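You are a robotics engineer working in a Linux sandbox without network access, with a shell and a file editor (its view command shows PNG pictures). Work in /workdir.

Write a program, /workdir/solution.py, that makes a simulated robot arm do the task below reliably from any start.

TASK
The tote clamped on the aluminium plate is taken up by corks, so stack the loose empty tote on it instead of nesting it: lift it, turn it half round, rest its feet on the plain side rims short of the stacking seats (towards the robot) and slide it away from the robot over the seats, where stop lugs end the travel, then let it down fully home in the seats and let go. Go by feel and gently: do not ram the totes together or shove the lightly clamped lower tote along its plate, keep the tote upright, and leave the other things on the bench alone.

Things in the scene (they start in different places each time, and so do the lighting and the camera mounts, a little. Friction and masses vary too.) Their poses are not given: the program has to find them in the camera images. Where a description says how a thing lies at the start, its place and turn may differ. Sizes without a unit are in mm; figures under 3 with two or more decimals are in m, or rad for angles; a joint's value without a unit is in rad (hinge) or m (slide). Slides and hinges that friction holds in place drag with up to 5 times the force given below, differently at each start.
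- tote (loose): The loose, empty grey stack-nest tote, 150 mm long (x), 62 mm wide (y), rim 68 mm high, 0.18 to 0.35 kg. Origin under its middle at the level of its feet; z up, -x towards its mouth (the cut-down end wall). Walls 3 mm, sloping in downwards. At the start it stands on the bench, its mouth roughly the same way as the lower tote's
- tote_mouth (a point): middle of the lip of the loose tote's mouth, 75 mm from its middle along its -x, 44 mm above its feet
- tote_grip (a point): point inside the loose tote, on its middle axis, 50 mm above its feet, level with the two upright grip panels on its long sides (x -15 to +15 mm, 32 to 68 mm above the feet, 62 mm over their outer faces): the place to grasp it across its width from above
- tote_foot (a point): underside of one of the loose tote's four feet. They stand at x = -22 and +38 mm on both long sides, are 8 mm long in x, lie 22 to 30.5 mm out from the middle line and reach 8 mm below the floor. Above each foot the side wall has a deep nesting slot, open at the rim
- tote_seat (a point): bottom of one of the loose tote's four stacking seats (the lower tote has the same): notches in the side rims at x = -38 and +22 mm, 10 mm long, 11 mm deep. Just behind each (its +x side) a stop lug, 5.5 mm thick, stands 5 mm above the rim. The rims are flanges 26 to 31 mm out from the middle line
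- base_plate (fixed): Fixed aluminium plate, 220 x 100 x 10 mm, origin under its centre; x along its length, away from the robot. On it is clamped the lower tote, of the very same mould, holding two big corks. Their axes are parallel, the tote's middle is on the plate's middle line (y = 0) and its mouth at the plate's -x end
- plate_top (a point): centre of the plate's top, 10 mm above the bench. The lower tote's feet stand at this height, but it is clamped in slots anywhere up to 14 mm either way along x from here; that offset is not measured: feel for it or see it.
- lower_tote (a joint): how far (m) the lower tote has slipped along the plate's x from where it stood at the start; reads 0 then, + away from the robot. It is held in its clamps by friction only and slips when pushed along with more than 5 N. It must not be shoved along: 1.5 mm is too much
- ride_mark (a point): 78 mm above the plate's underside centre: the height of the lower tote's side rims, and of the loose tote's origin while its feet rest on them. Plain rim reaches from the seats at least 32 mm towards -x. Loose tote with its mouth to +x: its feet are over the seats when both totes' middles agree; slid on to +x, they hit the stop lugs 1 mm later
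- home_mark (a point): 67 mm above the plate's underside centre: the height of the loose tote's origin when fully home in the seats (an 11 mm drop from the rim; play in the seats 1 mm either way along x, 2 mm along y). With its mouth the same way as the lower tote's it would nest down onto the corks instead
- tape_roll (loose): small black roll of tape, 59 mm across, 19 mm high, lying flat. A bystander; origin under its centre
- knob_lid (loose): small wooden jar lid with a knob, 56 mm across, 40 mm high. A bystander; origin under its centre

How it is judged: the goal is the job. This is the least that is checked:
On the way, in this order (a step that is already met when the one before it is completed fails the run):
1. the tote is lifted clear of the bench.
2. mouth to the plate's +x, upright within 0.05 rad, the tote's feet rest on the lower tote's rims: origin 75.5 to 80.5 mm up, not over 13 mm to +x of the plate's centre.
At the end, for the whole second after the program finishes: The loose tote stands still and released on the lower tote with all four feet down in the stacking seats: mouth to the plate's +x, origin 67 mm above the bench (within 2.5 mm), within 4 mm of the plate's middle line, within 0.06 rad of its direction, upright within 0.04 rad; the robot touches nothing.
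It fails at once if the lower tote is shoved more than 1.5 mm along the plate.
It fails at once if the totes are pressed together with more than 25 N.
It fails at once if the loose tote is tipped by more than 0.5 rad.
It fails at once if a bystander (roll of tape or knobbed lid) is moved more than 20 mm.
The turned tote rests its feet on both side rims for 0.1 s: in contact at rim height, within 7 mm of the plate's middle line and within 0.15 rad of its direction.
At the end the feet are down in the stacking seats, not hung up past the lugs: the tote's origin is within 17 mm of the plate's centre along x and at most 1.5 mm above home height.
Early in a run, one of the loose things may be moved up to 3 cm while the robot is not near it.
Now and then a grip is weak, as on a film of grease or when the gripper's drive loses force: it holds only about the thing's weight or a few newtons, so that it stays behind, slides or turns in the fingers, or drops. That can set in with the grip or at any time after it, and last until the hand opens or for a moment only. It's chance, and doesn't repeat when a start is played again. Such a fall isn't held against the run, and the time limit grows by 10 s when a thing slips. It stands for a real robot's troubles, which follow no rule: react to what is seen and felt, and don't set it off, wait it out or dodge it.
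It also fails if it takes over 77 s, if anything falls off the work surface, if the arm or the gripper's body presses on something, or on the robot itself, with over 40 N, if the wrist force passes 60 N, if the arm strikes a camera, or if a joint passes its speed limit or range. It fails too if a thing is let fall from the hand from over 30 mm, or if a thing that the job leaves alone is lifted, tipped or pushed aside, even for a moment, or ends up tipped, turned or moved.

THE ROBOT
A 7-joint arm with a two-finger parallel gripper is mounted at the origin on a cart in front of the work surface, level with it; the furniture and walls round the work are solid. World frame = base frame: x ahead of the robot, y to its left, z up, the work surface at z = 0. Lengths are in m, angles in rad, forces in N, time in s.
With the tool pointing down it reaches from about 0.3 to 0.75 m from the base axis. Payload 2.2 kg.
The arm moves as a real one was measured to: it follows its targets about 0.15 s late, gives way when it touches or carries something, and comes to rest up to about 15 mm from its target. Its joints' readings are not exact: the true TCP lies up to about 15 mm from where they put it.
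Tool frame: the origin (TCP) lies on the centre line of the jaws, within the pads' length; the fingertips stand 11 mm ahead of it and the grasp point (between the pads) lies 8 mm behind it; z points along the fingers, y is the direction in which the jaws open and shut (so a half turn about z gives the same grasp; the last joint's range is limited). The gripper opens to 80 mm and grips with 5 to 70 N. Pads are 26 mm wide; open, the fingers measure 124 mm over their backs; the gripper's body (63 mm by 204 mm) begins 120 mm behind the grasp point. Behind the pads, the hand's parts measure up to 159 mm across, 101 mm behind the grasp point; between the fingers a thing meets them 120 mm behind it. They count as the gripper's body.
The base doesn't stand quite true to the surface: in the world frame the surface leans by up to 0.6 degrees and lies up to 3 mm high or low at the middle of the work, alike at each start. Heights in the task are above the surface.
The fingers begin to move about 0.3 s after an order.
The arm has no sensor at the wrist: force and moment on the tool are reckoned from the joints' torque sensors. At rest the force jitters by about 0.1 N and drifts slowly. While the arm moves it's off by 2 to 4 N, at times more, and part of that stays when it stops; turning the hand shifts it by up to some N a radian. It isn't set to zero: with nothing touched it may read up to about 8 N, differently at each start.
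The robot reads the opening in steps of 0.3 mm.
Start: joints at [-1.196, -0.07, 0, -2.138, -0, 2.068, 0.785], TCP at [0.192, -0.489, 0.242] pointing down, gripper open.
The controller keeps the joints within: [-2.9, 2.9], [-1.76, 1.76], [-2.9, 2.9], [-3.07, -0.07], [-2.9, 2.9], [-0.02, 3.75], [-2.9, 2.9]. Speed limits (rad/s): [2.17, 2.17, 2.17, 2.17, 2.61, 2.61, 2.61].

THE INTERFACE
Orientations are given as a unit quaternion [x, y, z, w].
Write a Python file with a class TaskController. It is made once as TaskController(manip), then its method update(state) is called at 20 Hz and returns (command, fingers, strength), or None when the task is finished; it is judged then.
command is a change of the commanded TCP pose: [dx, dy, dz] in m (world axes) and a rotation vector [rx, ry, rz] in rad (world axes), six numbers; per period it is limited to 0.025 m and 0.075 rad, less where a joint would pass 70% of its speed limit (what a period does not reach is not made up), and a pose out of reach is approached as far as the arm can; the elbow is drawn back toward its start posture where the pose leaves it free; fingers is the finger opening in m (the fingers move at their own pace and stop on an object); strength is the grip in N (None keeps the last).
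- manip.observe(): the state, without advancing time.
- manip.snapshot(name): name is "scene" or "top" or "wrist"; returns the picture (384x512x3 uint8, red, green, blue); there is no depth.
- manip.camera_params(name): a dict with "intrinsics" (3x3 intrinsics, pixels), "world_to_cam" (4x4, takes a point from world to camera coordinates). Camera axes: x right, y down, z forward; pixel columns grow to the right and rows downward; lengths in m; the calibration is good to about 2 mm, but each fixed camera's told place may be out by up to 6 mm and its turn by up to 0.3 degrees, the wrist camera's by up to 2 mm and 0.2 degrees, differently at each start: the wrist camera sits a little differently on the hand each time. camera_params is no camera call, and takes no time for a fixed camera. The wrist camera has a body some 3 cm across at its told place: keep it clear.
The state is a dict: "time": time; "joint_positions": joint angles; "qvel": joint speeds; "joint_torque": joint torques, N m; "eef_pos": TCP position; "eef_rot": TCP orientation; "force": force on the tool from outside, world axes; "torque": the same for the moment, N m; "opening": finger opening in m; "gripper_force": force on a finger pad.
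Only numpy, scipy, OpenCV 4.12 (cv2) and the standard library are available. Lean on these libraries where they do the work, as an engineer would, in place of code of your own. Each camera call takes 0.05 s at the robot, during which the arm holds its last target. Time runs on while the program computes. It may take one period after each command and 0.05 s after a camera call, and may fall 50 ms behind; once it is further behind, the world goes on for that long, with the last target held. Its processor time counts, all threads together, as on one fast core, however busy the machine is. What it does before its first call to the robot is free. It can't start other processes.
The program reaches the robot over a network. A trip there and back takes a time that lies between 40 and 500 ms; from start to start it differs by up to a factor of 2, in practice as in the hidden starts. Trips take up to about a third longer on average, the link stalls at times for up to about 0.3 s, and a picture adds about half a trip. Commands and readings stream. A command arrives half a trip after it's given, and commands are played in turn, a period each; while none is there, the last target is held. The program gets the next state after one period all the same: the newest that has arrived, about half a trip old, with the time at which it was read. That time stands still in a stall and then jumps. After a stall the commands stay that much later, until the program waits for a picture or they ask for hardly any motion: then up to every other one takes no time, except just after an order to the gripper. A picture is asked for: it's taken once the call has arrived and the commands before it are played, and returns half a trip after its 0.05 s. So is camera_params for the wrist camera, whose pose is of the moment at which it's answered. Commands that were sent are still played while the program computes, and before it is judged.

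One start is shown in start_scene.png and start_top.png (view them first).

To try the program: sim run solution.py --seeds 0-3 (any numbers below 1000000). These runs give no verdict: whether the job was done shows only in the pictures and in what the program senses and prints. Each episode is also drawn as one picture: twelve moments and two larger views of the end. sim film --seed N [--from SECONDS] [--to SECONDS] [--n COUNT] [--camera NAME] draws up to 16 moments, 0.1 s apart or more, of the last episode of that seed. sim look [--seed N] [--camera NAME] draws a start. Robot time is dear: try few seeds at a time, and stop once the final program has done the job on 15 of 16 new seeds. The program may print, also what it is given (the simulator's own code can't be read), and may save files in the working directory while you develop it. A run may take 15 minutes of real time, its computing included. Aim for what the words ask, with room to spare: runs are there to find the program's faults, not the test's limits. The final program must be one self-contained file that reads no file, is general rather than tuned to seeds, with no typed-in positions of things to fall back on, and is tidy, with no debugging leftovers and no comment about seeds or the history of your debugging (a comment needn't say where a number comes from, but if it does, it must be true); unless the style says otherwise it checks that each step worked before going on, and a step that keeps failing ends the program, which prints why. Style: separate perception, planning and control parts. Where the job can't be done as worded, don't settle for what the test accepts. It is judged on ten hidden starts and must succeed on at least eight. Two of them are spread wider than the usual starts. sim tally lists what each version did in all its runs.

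View /workdir/start_scene.png

View /workdir/start_top.png

```bash
cd /workdir; ls -la; sim --help; sim run --help; sim film --help; sim look --help; nproc; python3 -V
```

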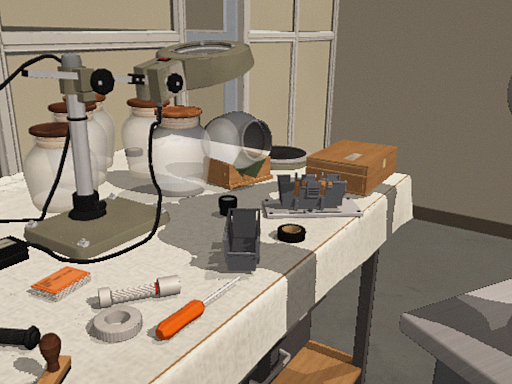

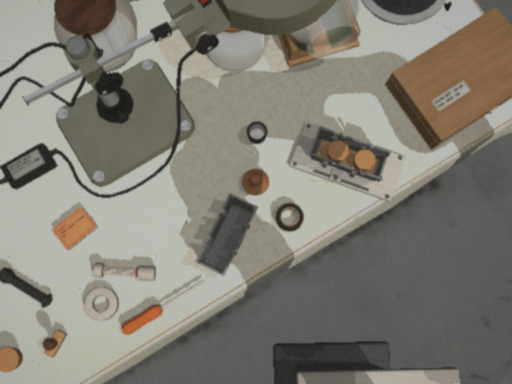

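```text
total 652
drwxr-xr-x  3 agent agent   4096 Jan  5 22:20 .
drwxr-xr-x 23 root  root    4096 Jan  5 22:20 ..
drwxr-xr-x  2 agent agent   4096 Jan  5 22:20 pics
-rw-r--r--  1 agent agent 347516 Jan  1  1970 start_scene.png
-rw-r--r--  1 agent agent 306189 Jan  1  1970 start_top.png
usage: sim [-h] {run,look,film,tally} ...

positional arguments:
  {run,look,film,tally}

options:
  -h, --help            show this help message and exit
usage: sim run [-h] [--seeds SEEDS] [--film] program

positional arguments:
  program

options:
  -h, --help     show this help message and exit
  --seeds SEEDS
  --film
usage: sim film [-h] [--seed SEED] [--from START] [--to STOP] [--n N]
                [--camera CAMERA]

options:
  -h, --help       show this help message and exit
  --seed SEED
  --from START
  --to STOP
  --n N
  --camera CAMERA
usage: sim look [-h] [--seed SEED] [--camera CAMERA]

options:
  -h, --help       show this help message and exit
  --seed SEED
  --camera CAMERA
4
Python 3.13.15
```

```bash
cd /workdir; mkdir -p dev data; cat > dev/probe.py <<'E'
import numpy as np, cv2, pickle, time
class TaskController:
    def __init__(s, m): s.m=m
    def update(s, st):
        np.set_printoptions(precision=4, suppress=True)
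        print(st)
        d={}
        for n in ["scene","top","wrist"]:
            d[n]=(s.m.snapshot(n), s.m.camera_params(n)); print(n,d[n][1], s.m.observe()['time'])
        pickle.dump(d,open('/workdir/data/p%d.pkl'%(int(d['top'][0].sum())%100000),'wb'))
        return None
E
sim run dev/probe.py --seeds 0; ls data pics; for i in 1 2 3 4 5 6; do sim look --seed $i --camera top; done
```

```text
seed 0: ran (2.75 s)
  peaks (forces smoothed over 0.04 s; joint_speed as a share of its limit): {'wrist_N': 0.06, 'joint_speed': 0.0}
  printed:
    {'time': 0.0, 'joint_positions': array([-1.196 , -0.0705,  0.    , -2.14  , -0.    ,  2.068 ,  0.785 ]), 'qvel': array([-0.0018, -0.0007, -0.0015, -0.0006,  0.0006,  0.0025,  0.0005]), 'joint_torque': array([ -1.4583, -29.8295,  -1.5198,  24.9762,   0.2441,   3.1111,
             0.1422]), 'eef_pos': array([ 0.1919, -0.4879,  0.2414]), 'eef_rot': array([ 0.8265, -0.563 , -0.0006, -0.0004]), 'force': array([ 1.7996,  2.0099, -3.2741]), 'torque': array([ 0.3086, -0.1519,  0.0755]), 'gripper_force': 0.0, 'opening': 0.08060700000000001}
    scene {'intrinsics': array([[481.3847,   0.    , 255.8542],
           [  0.    , 481.3847, 195.8358],
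           [  0.    ,   0.    ,   1.    ]]), 'world_to_cam': array([[-0.4521, -0.8915, -0.0293,  0.417 ],
           [-0.296 ,  0.181 , -0.9379,  0.1673],
           [ 0.8414, -0.4153, -0.3457,  0.6651],
           [ 0.    ,  0.    ,  0.    ,  1.    ]])} 0.2667
    top {'intrinsics': array([[682.8849,   0.    , 246.5671],
           [  0.    , 682.8849, 190.6636],
           [  0.    ,   0.    ,   1.    ]]), 'world_to_cam': array([[ 0.0026, -1.    ,  0.0023,  0.2569],
           [-0.9836, -0.003 , -0.1805,  0.5122],
           [ 0.1805, -0.0018, -0.9836,  1.2988],
           [ 0.    ,  0.    ,  0.    ,  1.    ]])} 0.6667
    wrist {'intrinsics': array([[287.9052,   0.    , 257.418 ],
           [  0.    , 287.9052, 189.1317],
           [  0.    ,   0.    ,   1.    ]]), 'world_to_cam': array([[-0.93  , -0.3675,  0.0005,  0.0052],
           [-0.3552,  0.8993,  0.2553,  0.4747],
           [-0.0943,  0.2373, -0.9669,  0.5542],
           [ 0.    ,  0.    ,  0.    ,  1.    ]])} 1.325
1 run
data:
p56748.pkl

pics:
picture: /workdir/pics/look_1.png
picture: /workdir/pics/look_2.png
picture: /workdir/pics/look_3.png
picture: /workdir/pics/look_4.png
picture: /workdir/pics/look_5.png
picture: /workdir/pics/look_6.png
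```

```bash
cd /workdir; python3 -c "
import cv2,numpy as np,pickle
I=[cv2.imread(f'pics/look_{i}.png') for i in range(1,7)]
print(I[0].shape)
cv2.imwrite('pics/m.png',np.vstack([np.hstack(I[:3]),np.hstack(I[3:])]))
d=pickle.load(open('data/p56748.pkl','rb'))
a=cv2.resize(d['top'][0][100:292,170:426],None,fx=4,fy=4,interpolation=cv2.INTER_CUBIC)
b=cv2.resize(d['scene'][0][160:280,200:380],(1024,683),interpolation=cv2.INTER_CUBIC)
cv2.imwrite('pics/z.png',np.vstack([a,b])[...,::-1]); cv2.imwrite('pics/w.png',d['wrist'][0][...,::-1])
"
```

View /workdir/pics/m.png

View /workdir/pics/z.png

View /workdir/pics/w.png

```text
(384, 512, 3)
```

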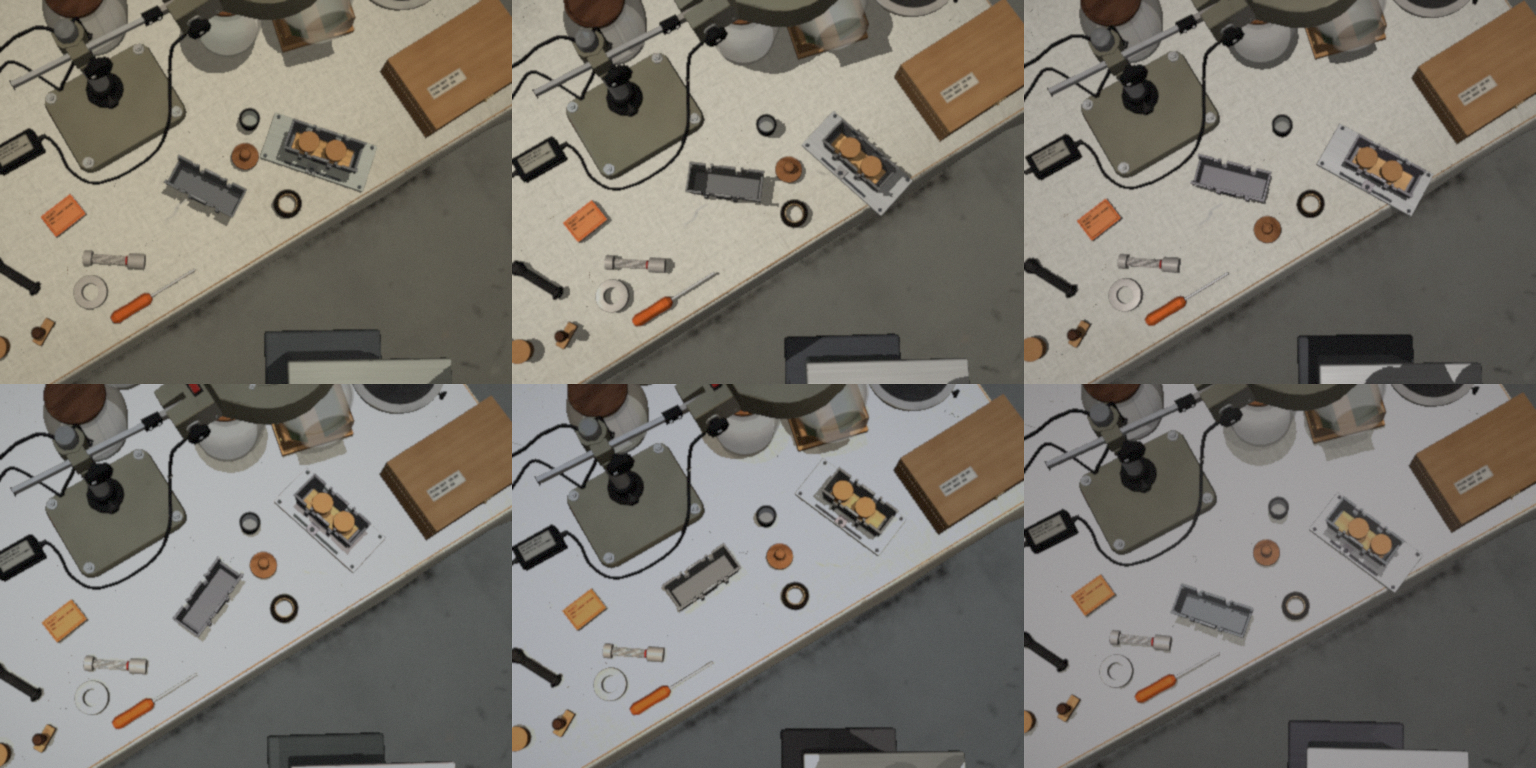

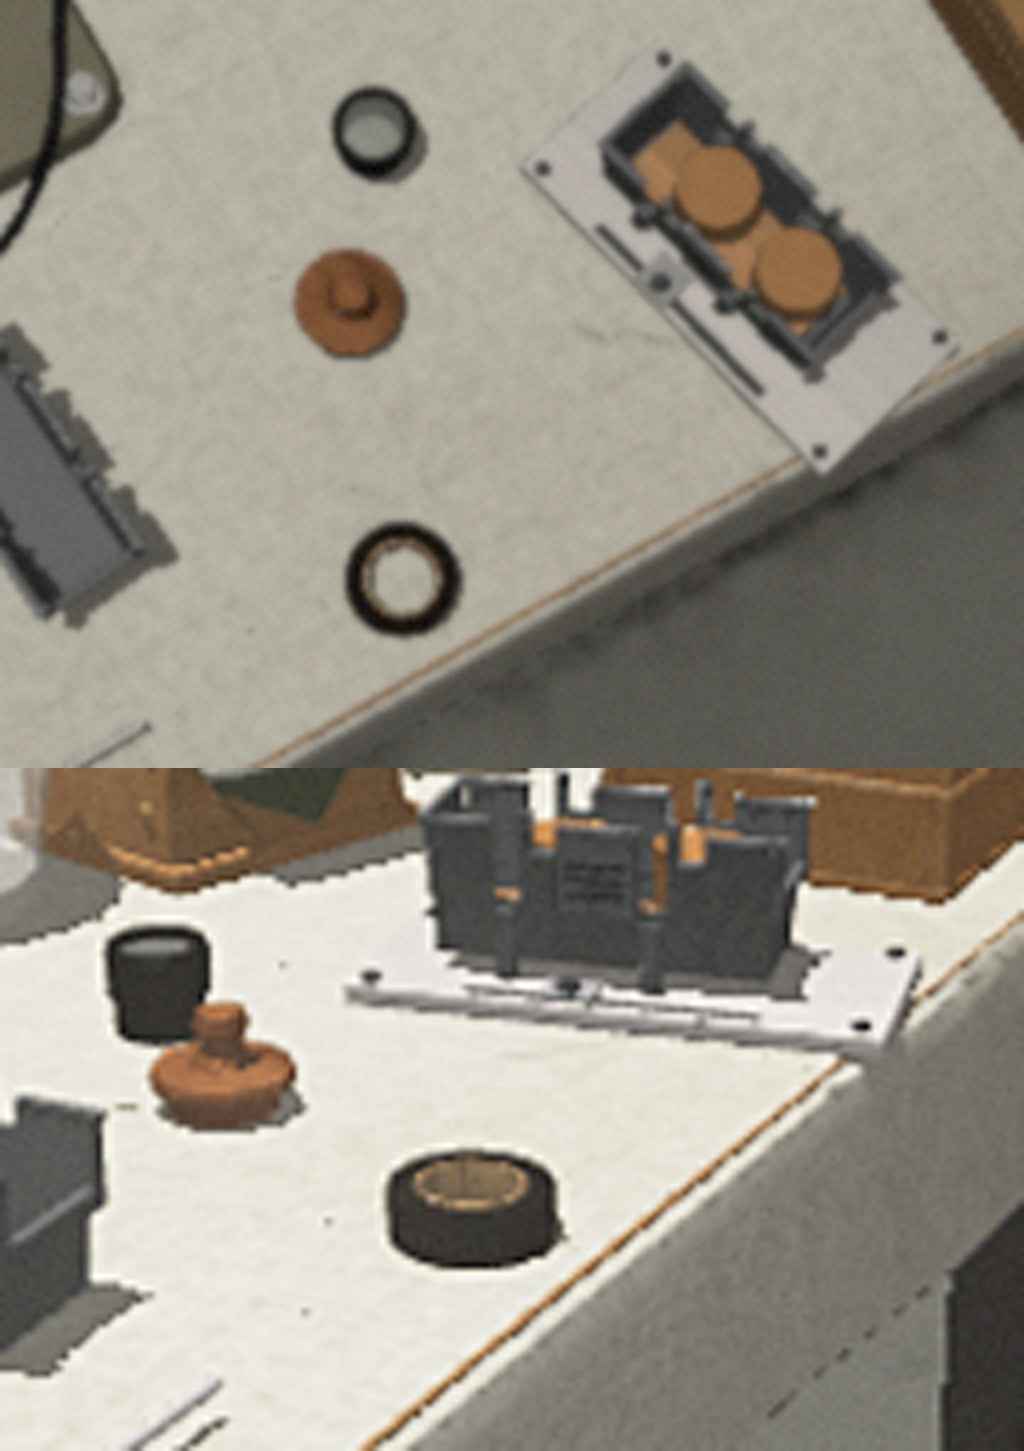

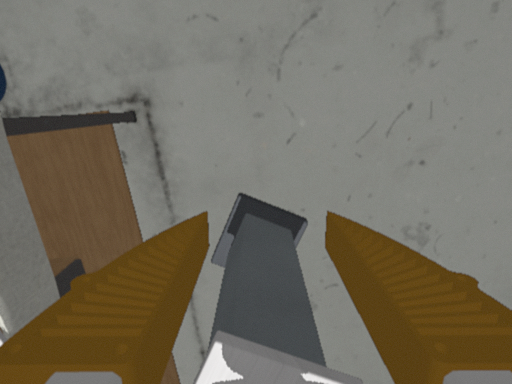

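```bash
cd /workdir; cat > dev/a.py <<'E'
import cv2,numpy as np,pickle
np.set_printoptions(precision=4, suppress=True)
d=pickle.load(open('data/p56748.pkl','rb'))
def ray(n,u,v):
    K=d[n][1]['intrinsics'];T=np.linalg.inv(d[n][1]['world_to_cam'])
    return T[:3,3],T[:3,:3]@np.linalg.solve(K,[u,v,1])
def bp(n,u,v,z):
    o,r=ray(n,u,v); return o+r*(z-o[2])/r[2]
def tri(a,b):
    o,r=ray('top',*a);p,s=ray('scene',*b);t=np.linalg.lstsq(np.c_[r,-s],p-o,rcond=None)[0];return o+r*t[0],p+s*t[1]
B=np.array([bp('top',170+(u+.5)/4-.5,100+(v+.5)/4-.5,.011) for u,v in [(664,58),(543,168),(820,452),(940,337)]]);print(B,B.mean(0),np.linalg.norm(B-np.roll(B,1,0),axis=1),np.arctan2(*(B[1]-B[2])[1::-1]))
print(tri((207,42),(155,112)),tri((330,0),(253,50)),tri((390,80),(308,155)),bp('top',257,132,.04))
g=d['top'][0].max(2)<110
n,l,s,c=cv2.connectedComponentsWithStats(g.astype('u1'))
k=l[225,180];r=cv2.minAreaRect(np.argwhere(l==k)[:,::-1].astype('f4'));print(r,bp('top',*r[0],.04))
cv2.imwrite('pics/z.png',cv2.resize(np.hstack([d['top'][0],d['scene'][0]])[...,::-1],None,fx=1.8,fy=1.8))
E
python3 dev/a.py
```

View /workdir/pics/z.png

```text
[[ 0.6793  0.0748  0.011 ]
 [ 0.6205  0.138   0.011 ]
 [ 0.4739  0.0006  0.011 ]
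 [ 0.5329 -0.0621  0.011 ]] [0.5767 0.0378 0.011 ] [0.2003 0.0863 0.201  0.0861] 0.7527227292632248
(array([0.7545, 0.3307, 0.2063]), array([0.7555, 0.3341, 0.2069])) (array([0.7746, 0.124 , 0.3332]), array([0.7536, 0.0824, 0.3284])) (array([ 0.7376, -0.0303,  0.0557]), array([ 0.7215, -0.055 ,  0.0554])) [0.6327 0.2377 0.04  ]
((175.56497192382812, 215.049072265625), (82.71320343017578, 36.515357971191406), 55.491477966308594) [0.4635 0.3978 0.04  ]
```

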